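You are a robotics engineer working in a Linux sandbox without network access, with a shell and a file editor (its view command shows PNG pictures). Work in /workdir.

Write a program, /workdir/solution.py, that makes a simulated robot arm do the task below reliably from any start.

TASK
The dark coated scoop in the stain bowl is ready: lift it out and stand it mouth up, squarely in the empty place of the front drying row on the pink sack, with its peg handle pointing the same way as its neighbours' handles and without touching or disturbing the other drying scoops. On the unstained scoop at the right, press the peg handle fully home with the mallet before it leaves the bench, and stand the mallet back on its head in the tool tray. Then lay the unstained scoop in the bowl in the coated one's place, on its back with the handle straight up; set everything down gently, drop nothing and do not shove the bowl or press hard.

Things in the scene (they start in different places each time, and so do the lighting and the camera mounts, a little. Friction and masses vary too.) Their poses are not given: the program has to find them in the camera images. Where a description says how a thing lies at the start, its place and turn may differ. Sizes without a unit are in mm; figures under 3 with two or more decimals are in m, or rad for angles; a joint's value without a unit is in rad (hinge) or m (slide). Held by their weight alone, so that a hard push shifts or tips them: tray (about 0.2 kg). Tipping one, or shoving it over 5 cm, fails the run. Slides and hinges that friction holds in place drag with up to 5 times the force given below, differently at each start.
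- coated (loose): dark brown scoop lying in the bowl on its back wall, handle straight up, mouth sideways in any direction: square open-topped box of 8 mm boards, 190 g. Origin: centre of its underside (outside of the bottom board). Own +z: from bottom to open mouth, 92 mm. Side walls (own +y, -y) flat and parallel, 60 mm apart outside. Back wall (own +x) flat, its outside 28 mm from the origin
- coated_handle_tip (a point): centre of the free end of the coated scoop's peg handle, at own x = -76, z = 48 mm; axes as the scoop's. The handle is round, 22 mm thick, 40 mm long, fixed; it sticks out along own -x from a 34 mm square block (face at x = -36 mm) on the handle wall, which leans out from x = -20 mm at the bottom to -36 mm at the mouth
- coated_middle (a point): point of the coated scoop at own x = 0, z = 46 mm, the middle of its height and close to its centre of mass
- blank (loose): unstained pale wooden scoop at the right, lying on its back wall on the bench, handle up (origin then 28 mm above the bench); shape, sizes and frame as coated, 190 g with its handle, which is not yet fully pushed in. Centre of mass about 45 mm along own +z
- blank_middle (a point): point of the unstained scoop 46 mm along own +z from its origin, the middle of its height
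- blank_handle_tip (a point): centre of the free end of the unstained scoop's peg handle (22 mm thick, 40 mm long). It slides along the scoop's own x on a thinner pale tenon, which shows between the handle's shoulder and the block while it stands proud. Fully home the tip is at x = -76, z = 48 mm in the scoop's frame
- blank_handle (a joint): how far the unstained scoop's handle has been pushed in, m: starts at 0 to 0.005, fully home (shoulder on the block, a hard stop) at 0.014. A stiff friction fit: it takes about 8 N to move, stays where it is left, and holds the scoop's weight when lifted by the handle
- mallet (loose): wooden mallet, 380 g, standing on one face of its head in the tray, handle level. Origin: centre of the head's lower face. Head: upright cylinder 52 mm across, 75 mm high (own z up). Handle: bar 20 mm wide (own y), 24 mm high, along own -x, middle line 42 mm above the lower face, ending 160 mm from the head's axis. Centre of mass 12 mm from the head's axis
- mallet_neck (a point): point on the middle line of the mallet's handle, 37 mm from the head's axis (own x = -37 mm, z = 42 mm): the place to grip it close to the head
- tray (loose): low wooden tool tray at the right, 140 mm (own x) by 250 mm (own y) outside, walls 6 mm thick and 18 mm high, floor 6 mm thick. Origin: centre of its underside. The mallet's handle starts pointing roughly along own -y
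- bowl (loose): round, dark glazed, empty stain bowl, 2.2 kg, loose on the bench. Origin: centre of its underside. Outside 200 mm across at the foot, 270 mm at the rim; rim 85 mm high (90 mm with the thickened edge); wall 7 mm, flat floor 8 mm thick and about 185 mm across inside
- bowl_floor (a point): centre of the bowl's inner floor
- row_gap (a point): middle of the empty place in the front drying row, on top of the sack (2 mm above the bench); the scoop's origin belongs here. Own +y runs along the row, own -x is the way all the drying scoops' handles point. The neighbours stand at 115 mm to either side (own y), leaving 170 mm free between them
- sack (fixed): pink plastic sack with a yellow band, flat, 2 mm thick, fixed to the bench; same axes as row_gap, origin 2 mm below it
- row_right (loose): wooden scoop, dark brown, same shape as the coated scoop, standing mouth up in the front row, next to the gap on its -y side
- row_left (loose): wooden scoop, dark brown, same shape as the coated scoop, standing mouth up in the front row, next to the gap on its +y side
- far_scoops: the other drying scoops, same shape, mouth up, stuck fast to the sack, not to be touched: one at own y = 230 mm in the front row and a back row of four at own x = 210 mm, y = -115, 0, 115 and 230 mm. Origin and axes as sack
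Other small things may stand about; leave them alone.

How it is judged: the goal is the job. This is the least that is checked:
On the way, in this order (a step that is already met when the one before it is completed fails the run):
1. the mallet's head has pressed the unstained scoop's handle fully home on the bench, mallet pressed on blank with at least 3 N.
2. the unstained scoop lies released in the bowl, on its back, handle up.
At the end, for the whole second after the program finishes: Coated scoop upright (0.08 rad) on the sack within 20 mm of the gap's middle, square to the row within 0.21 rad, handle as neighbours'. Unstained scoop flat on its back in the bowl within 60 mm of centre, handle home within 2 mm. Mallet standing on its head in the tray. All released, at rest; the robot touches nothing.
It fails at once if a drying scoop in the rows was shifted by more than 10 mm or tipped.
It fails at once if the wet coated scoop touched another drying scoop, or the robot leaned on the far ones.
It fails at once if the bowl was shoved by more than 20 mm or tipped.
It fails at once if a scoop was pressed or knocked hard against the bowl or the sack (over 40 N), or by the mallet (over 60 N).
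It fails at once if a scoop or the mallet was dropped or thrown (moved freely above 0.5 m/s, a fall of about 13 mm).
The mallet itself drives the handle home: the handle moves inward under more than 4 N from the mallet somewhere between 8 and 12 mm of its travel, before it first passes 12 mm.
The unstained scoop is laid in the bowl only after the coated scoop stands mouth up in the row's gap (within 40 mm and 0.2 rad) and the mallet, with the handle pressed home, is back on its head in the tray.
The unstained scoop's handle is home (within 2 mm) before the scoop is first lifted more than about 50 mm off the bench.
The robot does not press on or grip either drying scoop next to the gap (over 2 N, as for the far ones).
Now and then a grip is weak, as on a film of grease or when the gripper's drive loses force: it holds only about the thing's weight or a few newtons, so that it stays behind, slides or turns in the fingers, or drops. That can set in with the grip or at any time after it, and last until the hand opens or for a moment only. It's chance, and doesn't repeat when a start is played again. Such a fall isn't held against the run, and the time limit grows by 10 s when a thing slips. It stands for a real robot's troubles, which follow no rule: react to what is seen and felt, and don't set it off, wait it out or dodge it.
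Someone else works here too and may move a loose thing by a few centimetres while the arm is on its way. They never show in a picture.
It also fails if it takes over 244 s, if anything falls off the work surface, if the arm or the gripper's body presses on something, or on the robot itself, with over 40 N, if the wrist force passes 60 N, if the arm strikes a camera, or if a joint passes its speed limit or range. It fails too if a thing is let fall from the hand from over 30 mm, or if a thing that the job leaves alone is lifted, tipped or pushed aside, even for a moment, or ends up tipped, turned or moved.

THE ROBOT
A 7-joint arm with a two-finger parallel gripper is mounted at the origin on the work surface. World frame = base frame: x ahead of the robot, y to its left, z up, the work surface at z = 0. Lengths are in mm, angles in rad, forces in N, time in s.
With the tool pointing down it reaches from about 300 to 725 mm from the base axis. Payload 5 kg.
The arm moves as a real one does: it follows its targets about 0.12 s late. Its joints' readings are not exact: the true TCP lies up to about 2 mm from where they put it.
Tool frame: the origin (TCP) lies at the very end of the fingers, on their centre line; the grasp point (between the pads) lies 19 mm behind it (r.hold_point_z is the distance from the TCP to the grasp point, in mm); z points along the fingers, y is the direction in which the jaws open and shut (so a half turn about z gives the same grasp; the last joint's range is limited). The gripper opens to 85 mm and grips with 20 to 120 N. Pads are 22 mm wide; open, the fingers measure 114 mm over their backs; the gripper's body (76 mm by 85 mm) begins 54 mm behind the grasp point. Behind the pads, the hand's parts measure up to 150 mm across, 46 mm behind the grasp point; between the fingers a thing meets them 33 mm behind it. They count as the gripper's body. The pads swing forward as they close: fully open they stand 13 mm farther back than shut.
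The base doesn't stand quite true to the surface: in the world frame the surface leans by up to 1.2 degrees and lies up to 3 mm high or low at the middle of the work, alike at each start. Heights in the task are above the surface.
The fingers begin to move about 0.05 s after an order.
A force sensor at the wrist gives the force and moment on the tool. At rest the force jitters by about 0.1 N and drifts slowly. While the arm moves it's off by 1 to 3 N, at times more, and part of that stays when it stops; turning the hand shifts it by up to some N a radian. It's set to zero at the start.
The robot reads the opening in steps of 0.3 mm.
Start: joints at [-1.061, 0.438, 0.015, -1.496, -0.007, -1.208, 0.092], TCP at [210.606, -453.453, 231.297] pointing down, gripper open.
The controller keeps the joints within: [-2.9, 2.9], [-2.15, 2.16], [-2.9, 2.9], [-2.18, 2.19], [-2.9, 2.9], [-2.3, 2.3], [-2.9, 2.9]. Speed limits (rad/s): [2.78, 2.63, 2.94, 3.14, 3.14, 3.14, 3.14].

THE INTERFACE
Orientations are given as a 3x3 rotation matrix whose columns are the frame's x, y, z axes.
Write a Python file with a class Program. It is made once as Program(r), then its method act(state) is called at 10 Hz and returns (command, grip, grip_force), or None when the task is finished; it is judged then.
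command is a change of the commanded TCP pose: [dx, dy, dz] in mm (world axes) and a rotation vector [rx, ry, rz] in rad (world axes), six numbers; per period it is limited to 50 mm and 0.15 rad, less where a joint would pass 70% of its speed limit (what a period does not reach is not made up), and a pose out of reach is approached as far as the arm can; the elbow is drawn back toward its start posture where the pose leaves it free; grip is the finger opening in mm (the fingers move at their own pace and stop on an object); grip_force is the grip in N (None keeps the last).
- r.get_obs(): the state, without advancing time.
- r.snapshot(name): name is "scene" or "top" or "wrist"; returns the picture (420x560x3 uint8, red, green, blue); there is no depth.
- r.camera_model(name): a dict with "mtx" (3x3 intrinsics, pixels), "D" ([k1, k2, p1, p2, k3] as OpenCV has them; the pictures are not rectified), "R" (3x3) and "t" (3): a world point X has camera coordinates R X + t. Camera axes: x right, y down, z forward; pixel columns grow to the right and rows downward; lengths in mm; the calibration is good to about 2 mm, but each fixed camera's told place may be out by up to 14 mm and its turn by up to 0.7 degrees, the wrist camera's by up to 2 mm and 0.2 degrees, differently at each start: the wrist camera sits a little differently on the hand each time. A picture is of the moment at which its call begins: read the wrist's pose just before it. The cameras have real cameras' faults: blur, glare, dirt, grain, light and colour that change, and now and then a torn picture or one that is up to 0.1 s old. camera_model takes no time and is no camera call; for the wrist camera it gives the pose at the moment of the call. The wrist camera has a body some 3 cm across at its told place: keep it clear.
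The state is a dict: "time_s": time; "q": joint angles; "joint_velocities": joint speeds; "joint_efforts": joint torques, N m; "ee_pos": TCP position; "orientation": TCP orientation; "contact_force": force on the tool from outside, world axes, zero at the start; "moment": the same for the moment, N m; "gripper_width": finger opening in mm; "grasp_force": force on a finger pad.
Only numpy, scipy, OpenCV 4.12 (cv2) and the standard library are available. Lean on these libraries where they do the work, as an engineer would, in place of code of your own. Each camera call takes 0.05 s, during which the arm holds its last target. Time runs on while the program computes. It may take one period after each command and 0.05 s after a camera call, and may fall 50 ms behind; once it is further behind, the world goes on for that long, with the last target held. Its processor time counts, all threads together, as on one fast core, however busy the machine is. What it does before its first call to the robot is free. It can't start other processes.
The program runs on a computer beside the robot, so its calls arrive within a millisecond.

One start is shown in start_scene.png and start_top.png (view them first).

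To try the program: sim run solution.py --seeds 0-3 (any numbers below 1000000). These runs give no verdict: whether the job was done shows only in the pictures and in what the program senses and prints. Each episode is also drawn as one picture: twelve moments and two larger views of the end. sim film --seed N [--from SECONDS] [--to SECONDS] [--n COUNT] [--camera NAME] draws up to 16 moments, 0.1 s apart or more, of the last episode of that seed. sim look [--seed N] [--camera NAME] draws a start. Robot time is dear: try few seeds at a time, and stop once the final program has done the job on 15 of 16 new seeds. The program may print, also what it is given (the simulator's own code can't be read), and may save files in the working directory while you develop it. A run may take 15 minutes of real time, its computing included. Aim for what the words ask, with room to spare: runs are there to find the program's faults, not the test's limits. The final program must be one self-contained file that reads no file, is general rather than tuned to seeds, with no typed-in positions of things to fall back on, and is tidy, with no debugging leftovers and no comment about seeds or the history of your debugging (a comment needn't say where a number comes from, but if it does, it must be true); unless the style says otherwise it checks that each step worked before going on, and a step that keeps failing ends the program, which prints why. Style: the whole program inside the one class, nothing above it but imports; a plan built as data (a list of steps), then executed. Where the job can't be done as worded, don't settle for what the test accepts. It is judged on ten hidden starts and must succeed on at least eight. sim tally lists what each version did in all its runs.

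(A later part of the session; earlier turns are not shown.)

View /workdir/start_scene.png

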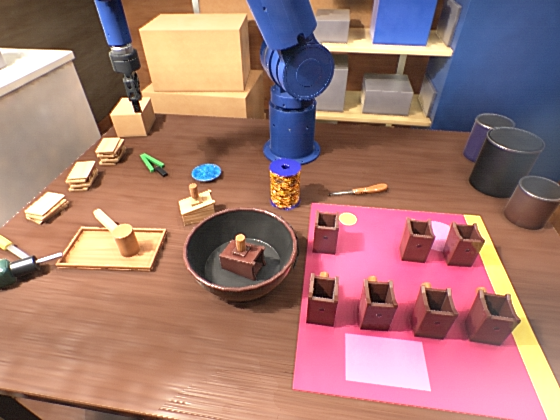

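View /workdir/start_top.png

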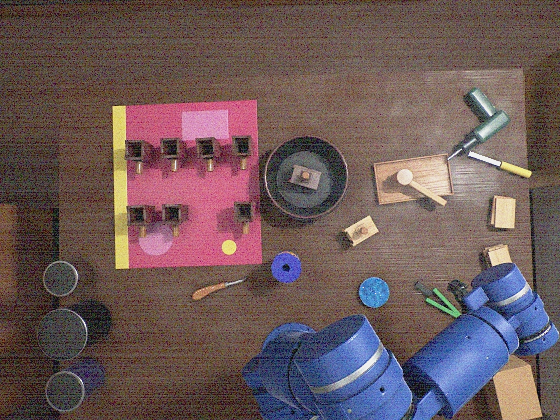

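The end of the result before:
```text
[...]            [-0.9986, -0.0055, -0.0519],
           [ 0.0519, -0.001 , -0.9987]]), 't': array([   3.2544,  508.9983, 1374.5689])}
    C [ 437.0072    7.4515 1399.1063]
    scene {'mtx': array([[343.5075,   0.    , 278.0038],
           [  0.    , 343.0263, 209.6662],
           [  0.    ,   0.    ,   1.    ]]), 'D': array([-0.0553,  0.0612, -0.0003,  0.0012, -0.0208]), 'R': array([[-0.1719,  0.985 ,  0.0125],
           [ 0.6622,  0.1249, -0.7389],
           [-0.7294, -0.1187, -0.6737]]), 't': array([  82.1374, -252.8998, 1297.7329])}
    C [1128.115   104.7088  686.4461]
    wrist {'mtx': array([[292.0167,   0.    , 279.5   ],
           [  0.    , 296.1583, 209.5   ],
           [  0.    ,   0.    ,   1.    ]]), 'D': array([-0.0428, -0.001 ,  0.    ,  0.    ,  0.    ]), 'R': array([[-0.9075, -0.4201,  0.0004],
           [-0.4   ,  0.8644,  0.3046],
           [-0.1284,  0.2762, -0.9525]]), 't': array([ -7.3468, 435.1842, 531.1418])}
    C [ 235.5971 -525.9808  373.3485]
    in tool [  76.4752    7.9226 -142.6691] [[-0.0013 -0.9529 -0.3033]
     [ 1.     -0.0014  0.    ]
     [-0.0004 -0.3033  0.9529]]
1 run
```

```bash
cd /workdir; cat > probe1.py <<'E'
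import numpy as np, pickle, cv2, time
from scipy.spatial.transform import Rotation as Ro
def down(yaw,tilt=0,az=0):
    R=np.array([[np.cos(yaw),np.sin(yaw),0],[np.sin(yaw),-np.cos(yaw),0],[0,0,-1.]])
    return Ro.from_rotvec(tilt*np.array([-np.sin(az),np.cos(az),0])).as_matrix()@R
class Program:
    def __init__(s,r):
        s.r=r; o=r.get_obs(); s.p=np.array(o['ee_pos']); s.R=np.array(o['orientation']); s.log=[]; s.pics=[]; s.g=s.run(); s.grip=85
    def act(s,st):
        s.st=st; s.log.append(dict(st,cp=s.p.copy(),cR=s.R.copy()))
        try: return next(s.g)
        except StopIteration:
            pickle.dump((s.log,s.pics),open('data/p1.pkl','wb')); return None
    def go(s,p,R,v=200,w=0.7):
        p=np.array(p,float); p0=s.p.copy(); R0=s.R.copy(); rv=Ro.from_matrix(R@R0.T).as_rotvec()
        n=int(max(np.linalg.norm(p-p0)/v,np.linalg.norm(rv)/w)*15)+3
        for i in range(1,n+1):
            u=(1-np.cos(np.pi*i/n))/2; pn=p0+u*(p-p0); Rn=Ro.from_rotvec(rv*u).as_matrix()@R0
            c=np.r_[pn-s.p,Ro.from_matrix(Rn@s.R.T).as_rotvec()]; s.p,s.R=pn,Rn
            yield c,s.grip,40
        for i in range(5): yield np.zeros(6),s.grip,40
        print(round(s.st['time_s'],1),np.round(s.st['ee_pos']-s.p,2),np.round(s.st['q'],2),np.round(s.st['contact_force'],1))
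    def snap(s,n='wrist'):
        m=s.r.camera_model(n); s.pics.append((n,m,s.r.snapshot(n),s.r.get_obs()))
    def touch(s):
        f0=s.st['contact_force'][2]
        while s.st['contact_force'][2]-f0<4:
            s.p[2]-=.6; yield np.array([0,0,-.6,0,0,0]),s.grip,40
        for i in range(4): yield np.zeros(6),s.grip,40
        print('touch',[ (np.round(l['ee_pos'],2),round(l['cp'][2],2),round(l['contact_force'][2]-f0,1)) for l in s.log[-8:]])
    def run(s):
        for n in ('top','top','top','scene'): s.snap(n)
        for p,R in [((400,-260,220),down(-.6)),((400,-260,160),down(.6)),((560,-370,200),down(-.6)),((560,-330,200),down(.6,.2,2)),((560,-70,220),down(0)),((600,-70,170),down(1.2)),((560,-20,220),down(0,.5,1.57)),((470,250,220),down(0.)),((420,250,170),down(0,-.5,0)),((470,200,220),down(1.,.4,-1.57))]:
            yield from s.go(p,R); s.snap()
        s.grip=0
        for x,y in [(400,130),(400,-120),(520,-440),(690,-235)]:
            a=np.arctan2(y,x)
            yield from s.go((x,y,200),down(a)); yield from s.go((x,y,20),down(a)); yield from s.touch(); yield from s.go((x,y,200),down(a))
E
sim run probe1.py --seeds 0
```

```text
seed 0: stopped at 55.55 s: the force at the wrist passed 60 N (55.55 s)
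  peaks (forces smoothed over 0.04 s; joint_speed as a share of its limit): {'wrist_N': 63.33, 'joint_speed': 0.58}
  printed:
    3.0 [ 0.75 -1.29  0.61] [-0.56  0.37  0.11 -1.62 -0.04 -1.14  0.15] [-0.9 -0.5  0. ]
    6.3 [-1.08  0.27 -0.19] [-0.58  0.44  0.13 -1.72 -0.06 -0.99 -1.03] [-1.8 -1.3  0.3]
    9.7 [ 1.14 -0.97 -0.96] [-0.57  0.87  0.14 -0.81 -0.1  -1.47  0.13] [-0.7 -0.1 -0.1]
    13.2 [-1.46  0.15  1.41] [-0.48  0.64  0.15 -1.28 -0.26 -1.09 -0.86] [-1.3 -1.6 -0.3]
    15.9 [-0.3  -0.96  0.61] [-0.09  0.58  0.07 -1.29 -0.04 -1.27 -0.02] [-1.2 -0.4 -0.3]
    19.2 [ 0.16 -0.28  0.63] [-0.18  0.67  0.25 -1.27 -0.16 -1.22 -1.14] [-1.8 -1.9  0. ]
    22.8 [ 1.09  0.98 -0.86] [ 0.45  0.74 -0.22 -1.28 -0.35 -1.29  0.4 ] [-1.5 -0.5 -0.7]
    25.8 [-1.43  2.28  0.31] [ 0.56  0.52  0.01 -1.4  -0.01 -1.22  0.58] [-1.8 -0.3  0.6]
    27.6 [-0.67 -3.2  -0.41] [ 1.31  0.48 -0.54 -2.07 -0.42 -0.34  1.25] [-1.4 -0.4 -0.3]
    30.8 [ 0.48 -0.82  0.7 ] [ 0.06  0.37  0.2  -1.63  0.36 -1.07 -0.92] [-1.9 -1.4 -0.1]
    33.2 [ 0.41 -0.39  0.73] [ 0.48  0.32 -0.08 -1.78  0.03 -1.04  0.07] [-1.6 -0.7  0.2]
    35.3 [-0.41 -0.14  0.6 ] [ 0.47  0.64 -0.07 -1.96  0.08 -0.54  0.03] [-2.  -0.9  0.2]
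    touch [(array([400.42, 129.81,   5.65]), np.float64(4.4), np.float64(0.6)), (array([400.42, 129.8 ,   5.05]), np.float64(3.8), np.float64(-0.2)), (array([400.4 , 129.79,   4.45]), np.float64(3.2), np.float64(0.4)), (array([400.41, 129.77,   3.91]), np.float64(2.6), np.float64(17.8)), (array([400.42, 129.72,   3.83]), np.float64(2.6), np.float64(34.6)), (array([400.41, 129.74,   3.85]), np.float64(2.6), np.float64(30.9)), (array([400.42, 129.75,   3.87]), np.float64(2.6), np.float64(27.7)), (array([400.42, 129.75,   3.88]), np.float64(2.6), np.float64(24.7))]
    40.8 [-0.03  0.08  0.07] [ 0.51  0.34 -0.12 -1.77  0.04 -1.04  0.06] [-1.8 -0.7  0. ]
    43.4 [ 1.95 -0.49 -0.26] [-0.01  0.37 -0.24 -1.74  0.1  -1.04  0.01] [-0.7 -0.2 -0.2]
    45.5 [ 0.12 -0.1   0.46] [-0.1   0.66 -0.13 -1.94  0.15 -0.55 -0.03] [-1.4 -0.6 -0.1]
    touch [(array([ 400.13, -120.34,    6.17]), np.float64(5.0), np.float64(0.3)), (array([ 400.13, -120.34,    5.57]), np.float64(4.4), np.float64(-0.2)), (array([ 400.13, -120.34,    4.98]), np.float64(3.8), np.float64(0.1)), (array([ 400.11, -120.39,    4.56]), np.float64(3.2), np.float64(30.2)), (array([ 400.11, -120.4 ,    4.55]), np.float64(3.2), np.float64(35.7)), (array([ 400.11, -120.4 ,    4.54]), np.float64(3.2), np.float64(37.5)), (array([ 400.11, -120.39,    4.52]), np.float64(3.2), np.float64(39.4)), (array([ 400.11, -120.39,    4.51]), np.float64(3.2), np.float64(41.2))]
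    50.9 [0.29 0.48 0.41] [-0.08  0.33 -0.14 -1.77  0.05 -1.04  0.05] [-1.9  0.1 -0.4]
    54.2 [ 0.99 -0.88 -1.25] [-0.7   0.9   0.16 -0.74 -0.12 -1.5   0.12] [-0.8 -0.2  0.3]
seed 0 drawn, picture: /workdir/pics/film_2_0.png
1 run
```

View /workdir/pics/film_2_0.png

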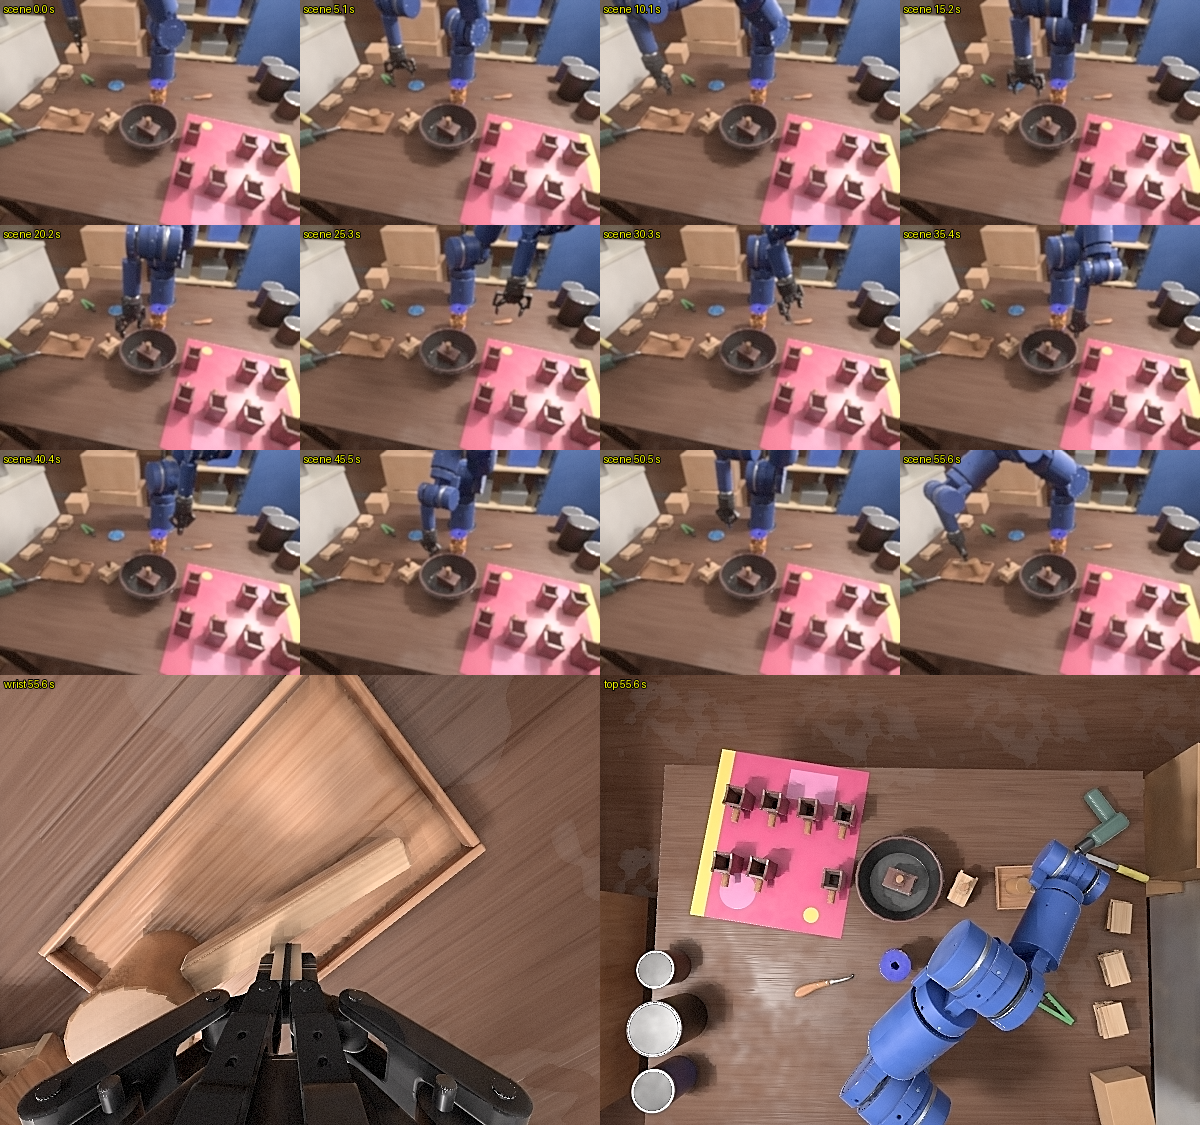

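```bash
cd /workdir; cat > probe2.py <<'E'
import numpy as np, pickle, glob
class Program:
    def __init__(s,r):
        pics=[(n,r.camera_model(n),r.snapshot(n),r.get_obs()) for n in ('top','top','top','scene','scene','scene')]
        k=len(glob.glob('data/s*.pkl')); pickle.dump(pics,open(f'data/s{k:02d}.pkl','wb')); print(k)
    def act(s,st): return None
E
for s in $(seq 0 19); do sim run probe2.py --seeds $s | tr '\n' ' ' | sed 's/peaks.*printed//' ; echo; done
cat > rect.py <<'E'
import cv2,numpy as np,pickle
def proj(m,P):
    return cv2.projectPoints(np.asarray(P,float).reshape(-1,3),cv2.Rodrigues(np.array(m['R']))[0],np.array(m['t']),np.array(m['mtx']),np.array(m['D']))[0].reshape(-1,2)
out=[]
X,Y=np.meshgrid(np.arange(850,150,-3.),np.arange(650,-700,-3.),indexing='ij')
for k in range(20):
    p=pickle.load(open(f'data/s{k:02d}.pkl','rb'))
    im=np.median([q[2] for q in p[:3]],0).astype(np.uint8)
    uv=proj(p[0][1],np.dstack([X,Y,0*X+40])).reshape(*X.shape,2).astype(np.float32)
    o=cv2.remap(im,uv,None,cv2.INTER_LINEAR)[...,::-1].copy()
    cv2.putText(o,str(k),(5,20),0,.6,(0,255,255),2); out.append(o)
cv2.imwrite('m.png',np.vstack([np.hstack(out[i:i+4]) for i in range(0,20,4)]))
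E
python3 rect.py
```

View /workdir/m.png

```text
seed 0: ran (1.6 s)   :     0 1 run 
seed 1: ran (1.6 s)   :     1 1 run 
seed 2: ran (1.6 s)   :     2 1 run 
seed 3: ran (1.6 s)   :     3 1 run 
seed 4: ran (1.6 s)   :     4 1 run 
seed 5: ran (1.6 s)   :     5 1 run 
seed 6: ran (1.6 s)   :     6 1 run 
seed 7: ran (1.6 s)   :     7 1 run 
seed 8: ran (1.6 s)   :     8 1 run 
seed 9: ran (1.6 s)   :     9 1 run 
seed 10: ran (1.6 s)   :     10 1 run 
seed 11: ran (1.6 s)   :     11 1 run 
seed 12: ran (1.6 s)   :     12 1 run 
seed 13: ran (1.6 s)   :     13 1 run 
seed 14: ran (1.6 s)   :     14 1 run 
seed 15: ran (1.6 s)   :     15 1 run 
seed 16: ran (1.6 s)   :     16 1 run 
seed 17: ran (1.6 s)   :     17 1 run 
seed 18: ran (1.6 s)   :     18 1 run 
seed 19: ran (1.6 s)   :     19 1 run
```

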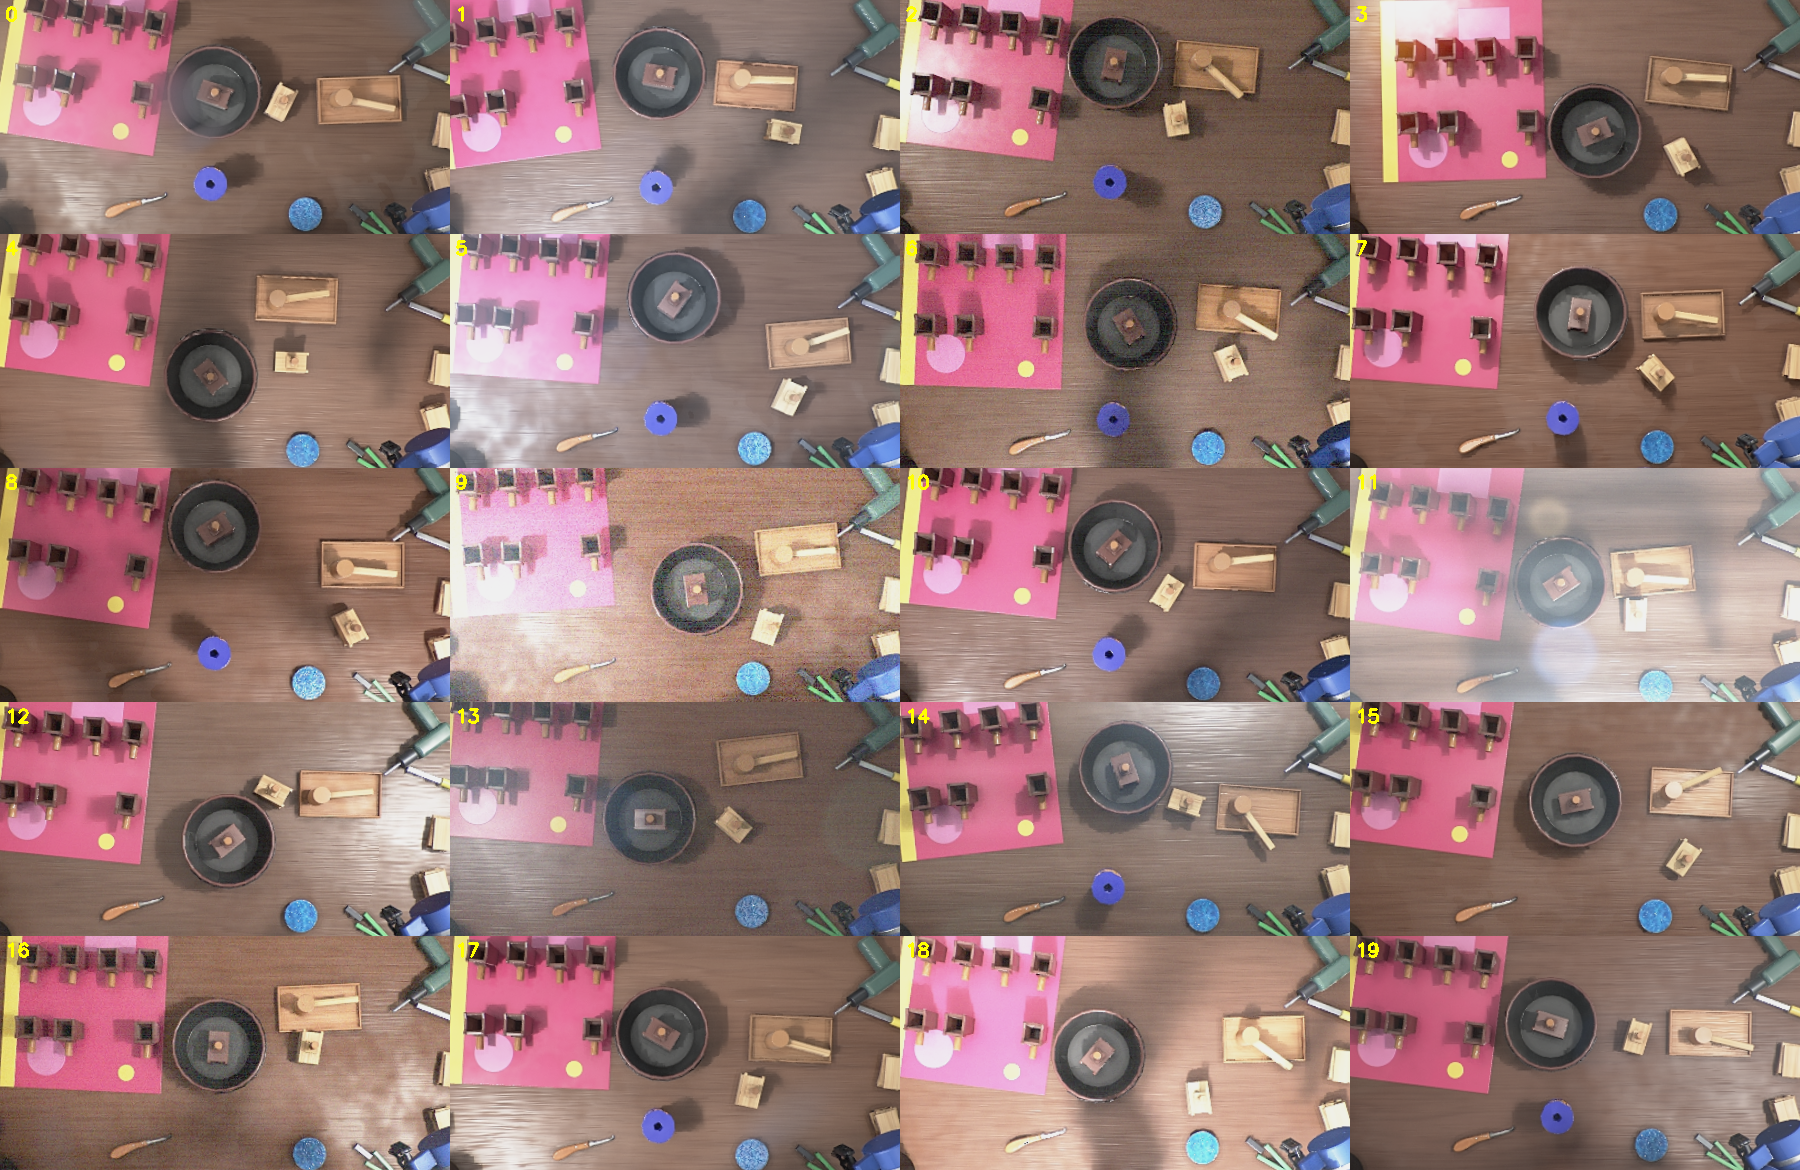

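```bash
cd /workdir; python3 - <<'E'
src=open('probe1.py').read()
i=src.index('    def run(s):')
src=src[:i]+'''    def run(s):
        for b in TG:
            b=np.array(b,float); a=np.arctan2(b[1],b[0]); rr=np.hypot(*b); t=np.clip((rr-560)/500,0,.35); u=np.array([np.cos(a),np.sin(a),0])
            for dy,h in ((0,160),(1.2,110)):
                R=down(a+dy,-t,a); yield from s.go(np.r_[b,55]-R[:,2]*h,R,250,.9); s.snap()
        b=np.array(TG[3]+(50,),float)
        for t in (.6,1.1):
            R=down(0,-t,0); yield from s.go(b-R[:,2]*100+[0,0,60],R); s.snap()
'''
for k,tg in {0:[(544,-193),(553,-385),(574,8),(586,341)],11:[(412,-205),(520,-205),(508,20),(529,359)],2:[(490,-181),(673,-253),(661,8),(559,341)]}.items():
    open(f'pr_{k}.py','w').write(src.replace("data/p1.pkl",f"data/w{k}.pkl")+f'\nTG={tg}\n')
E
for k in 0 11 2; do sim run pr_$k.py --seeds $k & done; wait
python3 - <<'E'
import pickle,cv2,numpy as np
for k in (0,11,2):
    l,p=pickle.load(open(f'data/w{k}.pkl','rb')); im=[q[2][...,::-1] for q in p]; im+= [im[0]*0]*2
    cv2.imwrite(f'm{k}.png',np.vstack([np.hstack(im[i:i+4]) for i in range(0,12,4)]))
E
```

View /workdir/m0.png

View /workdir/m11.png

```text
seed 11: ran (29.4 s)
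  peaks (forces smoothed over 0.04 s; joint_speed as a share of its limit): {'wrist_N': 0.85, 'joint_speed': 0.38}
  printed:
    2.7 [ 0.59 -1.12  0.64] [-0.46  0.34  0.12 -1.69 -0.05 -1.11  0.14] [ 0.4 -0.1  0.4]
    5.5 [-2.4   0.33 -0.75] [-0.47  0.39  0.14 -1.78 -0.06 -0.98 -1.05] [0.4 0.5 0.1]
    8.1 [ 1.69  0.05 -0.76] [-0.3   0.59 -0.   -1.29  0.   -1.25  0.08] [0.2 0.  0.1]
    10.9 [-1.48 -0.16 -0.29] [-0.42  0.59  0.18 -1.44 -0.11 -1.12 -1.04] [0.9 0.1 0.1]
    13.1 [0.16 0.19 0.41] [ 0.12  0.47  0.   -1.49 -0.   -1.17  0.09] [0.4 0.1 0.1]
    15.9 [-2.34 -0.78 -0.63] [ 0.02  0.49  0.14 -1.62 -0.08 -1.04 -1.05] [0.9 0.5 0.2]
    18.7 [ 0.01 -0.26  0.46] [ 0.64  0.57  0.05 -1.34 -0.05 -1.07  0.11] [0.5 0.1 0. ]
    21.6 [-1.5  -1.63 -0.89] [ 0.54  0.6   0.2  -1.44 -0.16 -0.96 -1.01] [0.  0.4 0.1]
    26.2 [-0.39  1.42 -0.34] [ 1.47  0.79 -0.72 -1.68 -0.02 -0.46  1.02] [ 0.2 -0.1  0. ]
    28.1 [ 0.35 -1.24  0.58] [ 1.95  1.53 -1.08 -1.93  0.22  0.    1.49] [-0.9  0.1 -0.2]
seed 2: ran (30.1 s)
  peaks (forces smoothed over 0.04 s; joint_speed as a share of its limit): {'wrist_N': 0.82, 'joint_speed': 0.38}; upsets: ['blank was moved 19 mm at 4.6 s']
  printed:
    3.1 [ 0.09 -0.86  0.7 ] [-0.4   0.46  0.19 -1.5  -0.09 -1.19  0.16] [ 0.2  0.2 -0.4]
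    5.8 [-2.01  0.2  -0.64] [-0.42  0.5   0.22 -1.59 -0.12 -1.06 -1.02] [-0.6 -0.1  0.2]
    8.7 [ 2.15  0.29 -0.36] [-0.25  0.63 -0.06 -1.33  0.01 -0.87  0.06] [0.4 0.  0.3]
    11.6 [-0.29 -0.44  0.32] [-0.39  0.65  0.16 -1.42 -0.18 -0.76 -1.  ] [-0.2  0.2  0.2]
    13.9 [1.42 1.06 1.5 ] [ 0.09  0.59 -0.01 -1.32 -0.01 -1.02  0.08] [0.3 0.4 0.2]
    16.8 [-0.8  -0.54  0.06] [-0.03  0.62  0.18 -1.43 -0.16 -0.91 -1.02] [-0.8 -0.   0.3]
    19.6 [ 0.04 -0.67  0.63] [ 0.6   0.58  0.03 -1.34 -0.04 -1.03  0.1 ] [-0.1  0.4 -0.1]
    22.4 [-1.35 -1.36 -0.75] [ 0.5   0.61  0.2  -1.44 -0.17 -0.92 -1.01] [-0.4  0.5 -0. ]
    26.9 [-0.42  1.45 -0.65] [ 1.38  0.78 -0.7  -1.66 -0.   -0.44  0.93] [-0.2  0.  -0.1]
    28.8 [ 0.38 -2.2   0.65] [ 1.86  1.52 -1.07 -1.93  0.31  0.08  1.35] [0.1 0.2 0.1]
seed 0: ran (31.3 s)
  peaks (forces smoothed over 0.04 s; joint_speed as a share of its limit): {'wrist_N': 0.83, 'joint_speed': 0.37}
  printed:
    3.3 [ 0.09 -0.89  0.73] [-0.4   0.54  0.21 -1.37 -0.12 -1.21  0.17] [-1.  -0.4 -0.2]
    6.2 [-1.53  0.17 -0.52] [-0.43  0.58  0.25 -1.46 -0.16 -1.09 -1.  ] [-1.8 -1.4  0.1]
    9.4 [ 0.97 -0.8  -1.7 ] [-0.49  0.62 -0.07 -1.3   0.03 -0.99  0.05] [-1.1 -0.   0. ]
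    12.2 [-1.05 -0.25 -0.19] [-0.63  0.63  0.16 -1.42 -0.15 -0.88 -1.02] [-1.  -1.5 -0.5]
    15.3 [-0.05  1.03  0.23] [ 0.05  0.57  0.06 -1.32 -0.04 -1.22  0.1 ] [-1.6 -0.8 -0.2]
    18.1 [-2.25 -0.57 -0.9 ] [-0.04  0.59  0.21 -1.45 -0.13 -1.1  -1.02] [-1.6 -2.   0.2]
    20.8 [-0.05 -0.3   0.72] [ 0.58  0.58  0.04 -1.35 -0.05 -0.97  0.11] [-1.5 -1.3 -0.4]
    23.6 [-1.2  -1.21 -0.85] [ 0.48  0.62  0.2  -1.44 -0.18 -0.86 -1.  ] [-0.5 -2.2 -0.3]
    28.1 [-0.44  1.1  -0.86] [ 1.3   0.79 -0.66 -1.61 -0.01 -0.45  0.9 ] [-0.8 -0.6 -0.6]
    29.9 [ 0.37 -2.8   0.64] [ 1.78  1.51 -1.07 -1.9   0.33  0.11  1.3 ] [-0.7 -0.1 -1.3]
seed 11 drawn, picture: /workdir/pics/film_24_11.png
1 run
seed 2 drawn, picture: /workdir/pics/film_25_2.png
1 run
seed 0 drawn, picture: /workdir/pics/film_23_0.png
1 run
```

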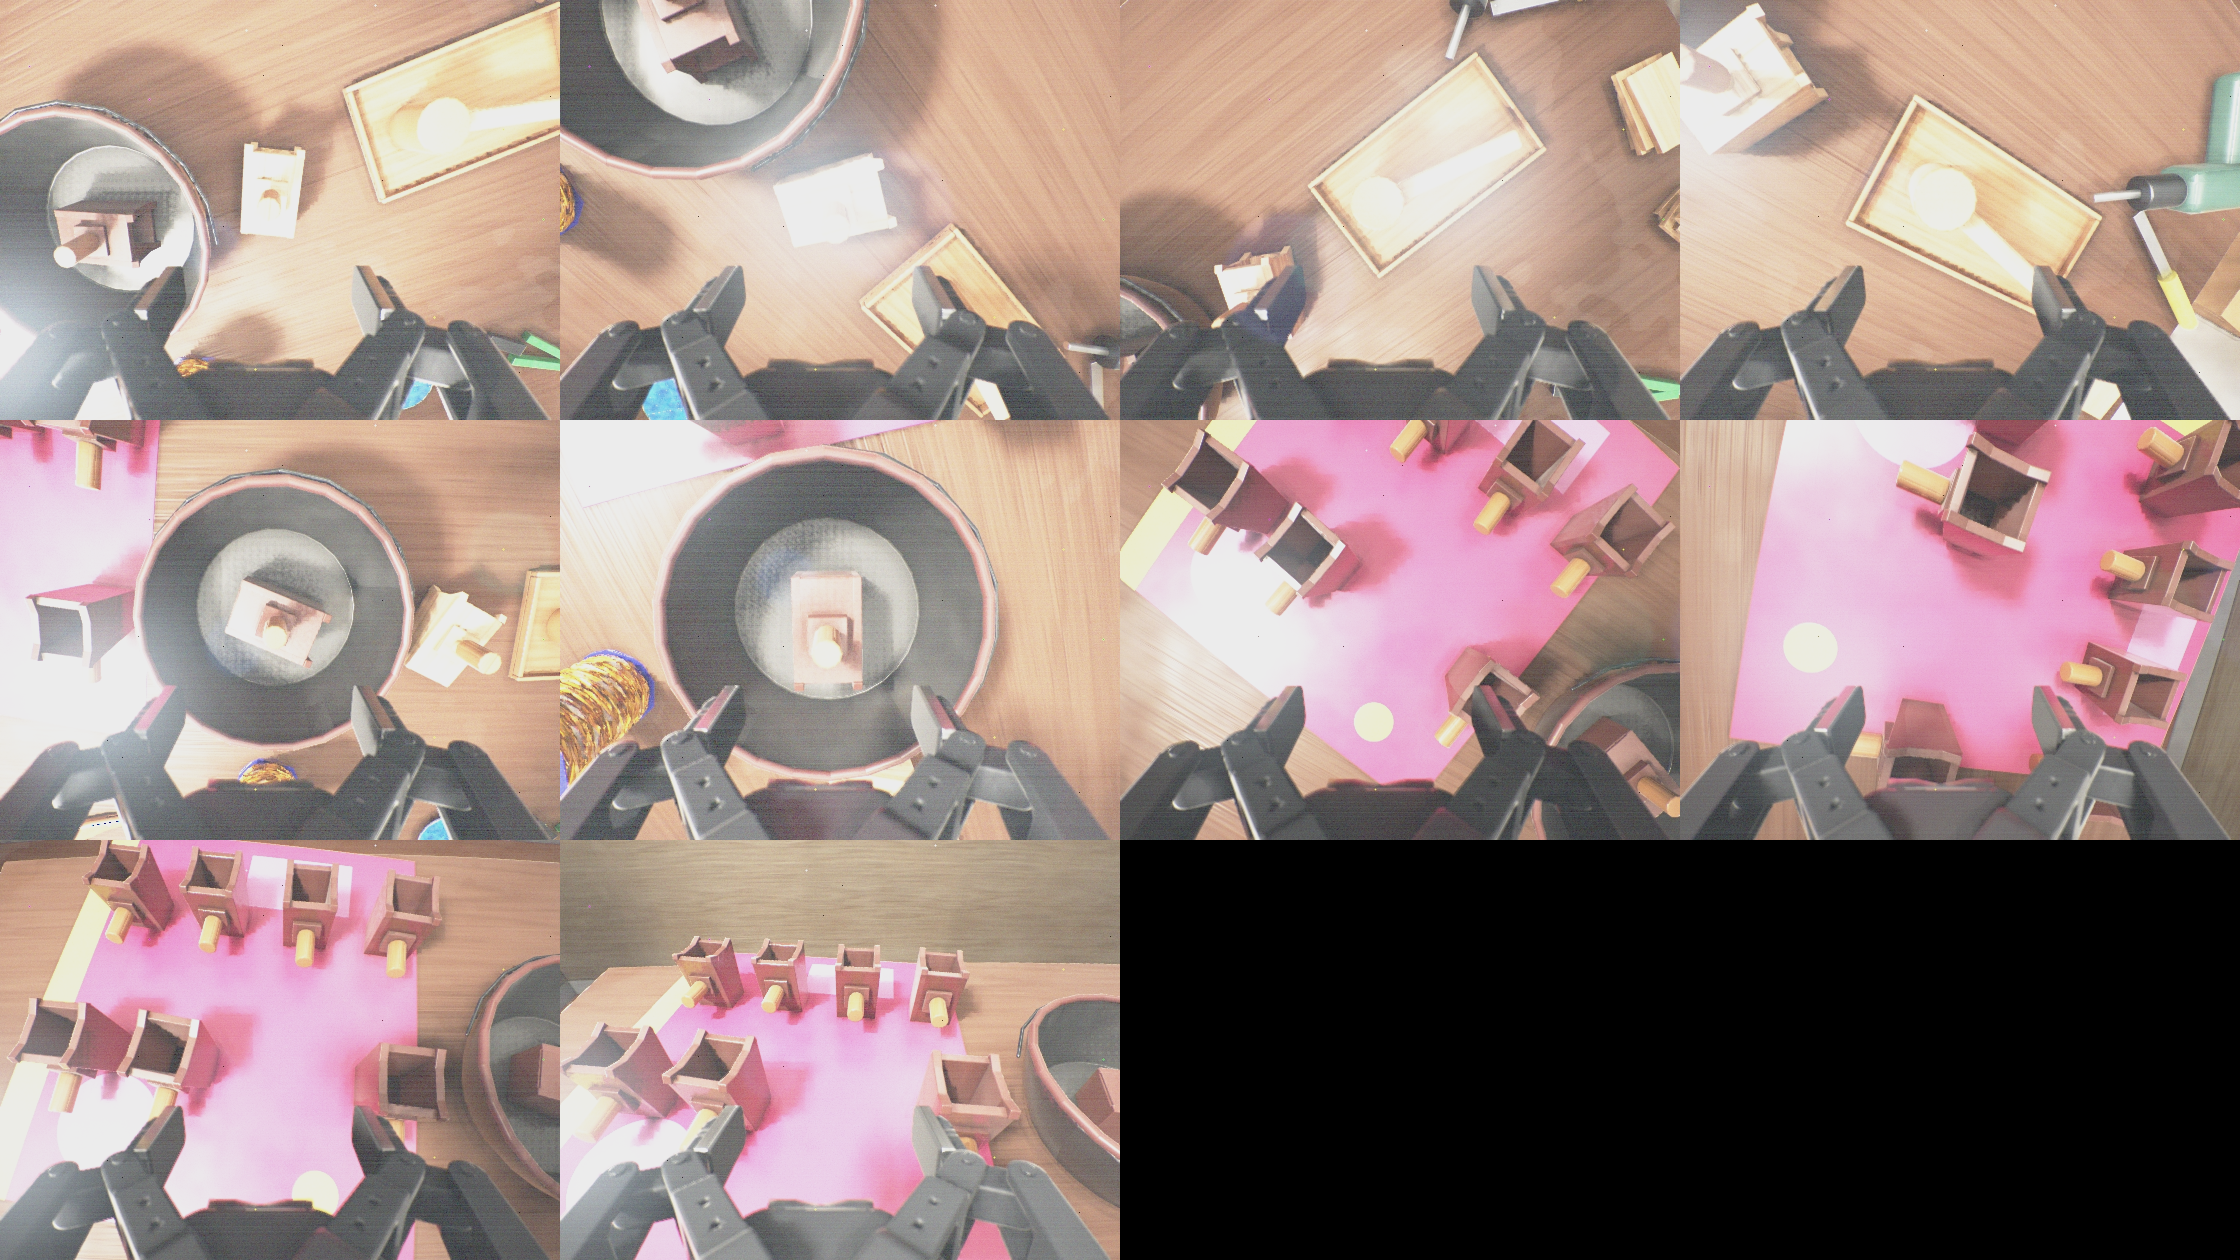

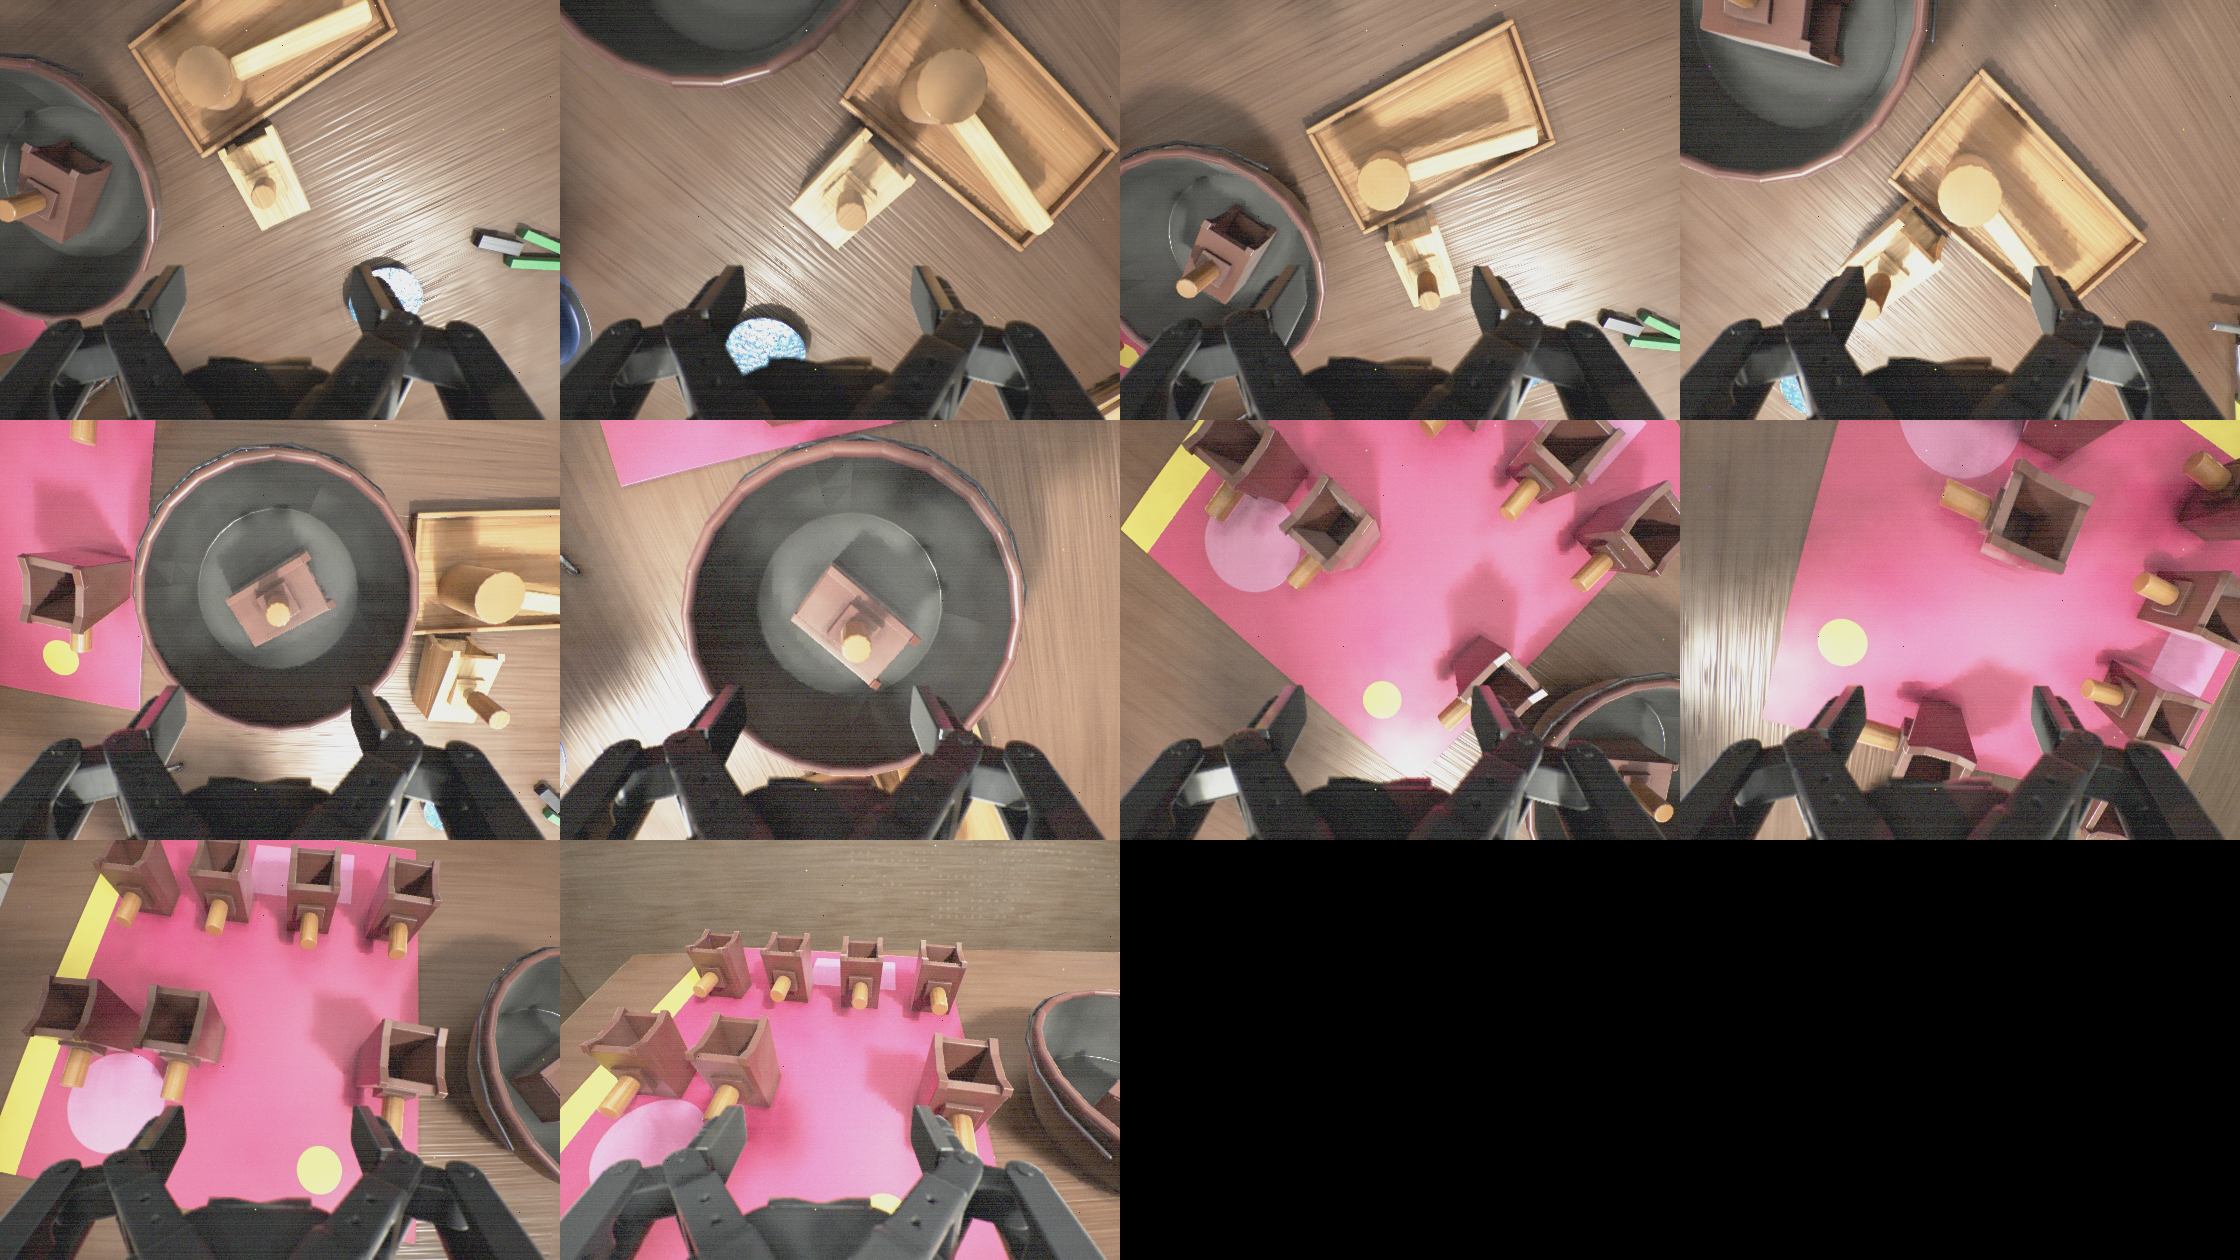

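```bash
cd /workdir; cat > fk.py <<'E'
import pickle,numpy as np
from scipy.spatial.transform import Rotation as Ro
from scipy.optimize import least_squares
np.set_printoptions(precision=3,suppress=True,linewidth=150)
L=sum([pickle.load(open(f'data/w{k}.pkl','rb'))[0] for k in (0,11,2)],[])[::3]
Q=np.array([l['q'] for l in L]);P=np.array([l['ee_pos'] for l in L]);RR=np.array([l['orientation'] for l in L])
import itertools
def rot(ax,a): return Ro.from_rotvec(np.outer(a,ax)).as_matrix()
Z,Y=np.array([0,0,1.]),np.array([0,1.,0])
best=[]
for sg in itertools.product((1,-1),repeat=7):
    R=np.eye(3)[None]; Rs=[]
    for j in range(7): R=R@rot((Y if j%2 else Z)*sg[j],Q[:,j]); Rs.append(R)
    T=np.transpose(R,(0,2,1))@RR; best.append((T.std(0).max(),sg,T.mean(0),Rs))
best.sort(key=lambda b:b[0])
for b in best[:3]: print(b[:3])
Rs=best[0][3]
A=np.concatenate([np.tile(np.eye(3),(len(Q),1,1))]+Rs,2).reshape(-1,24)
cols=[0,1,2]+[3+3*j+i for j in range(7) for i in ((0,1) if j%2==0 else (0,2))]
x,*_=np.linalg.lstsq(A[:,cols],P.ravel(),rcond=None); print(x[:3],x[3:].reshape(-1,2),np.abs(A[:,cols]@x-P.ravel()).max())
E
python3 fk.py
python3 - <<'E'
import pickle,cv2,numpy as np
p=pickle.load(open('data/w11.pkl','rb'))[1]; q=pickle.load(open('data/w2.pkl','rb'))[1]
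cr=lambda im,x,y:cv2.resize(im[y:y+140,x:x+140,::-1],None,fx=4,fy=4,interpolation=cv2.INTER_CUBIC)
a=[cr(p[8][2],340,160),cr(p[4][2],0,100),cr(p[7][2],270,20),cr(p[5][2],220,130),cr(p[2][2],40,180),cr(p[4][2],400,190)]
cv2.imwrite('m.png',np.vstack([np.hstack(a[:3]),np.hstack(a[3:])]))
E
```

View /workdir/m.png

```text
(np.float64(2.10074312230464e-15), (1, 1, 1, -1, 1, -1, 1), array([[-1., -0., -0.],
       [ 0., -1.,  0.],
       [ 0.,  0.,  1.]]))
(np.float64(0.1265190547640748), (1, 1, 1, -1, -1, -1, 1), array([[-0.985, -0.055,  0.054],
       [ 0.047, -0.985, -0.082],
       [ 0.064, -0.073,  0.989]]))
(np.float64(0.2113117116594148), (1, 1, 1, 1, -1, -1, -1), array([[ 0.967, -0.016,  0.134],
       [-0.005, -0.982, -0.096],
       [ 0.136,  0.093, -0.949]]))
[ -0.     0.   330.98] [[  0.    99.8 ]
 [ -0.   420.14]
 [  0.   -82.68]
 [  0.   340.72]
 [  0.   -59.84]
 [ -0.   358.79]
 [ -0.     0.  ]] 1.0800249583553523e-12
```

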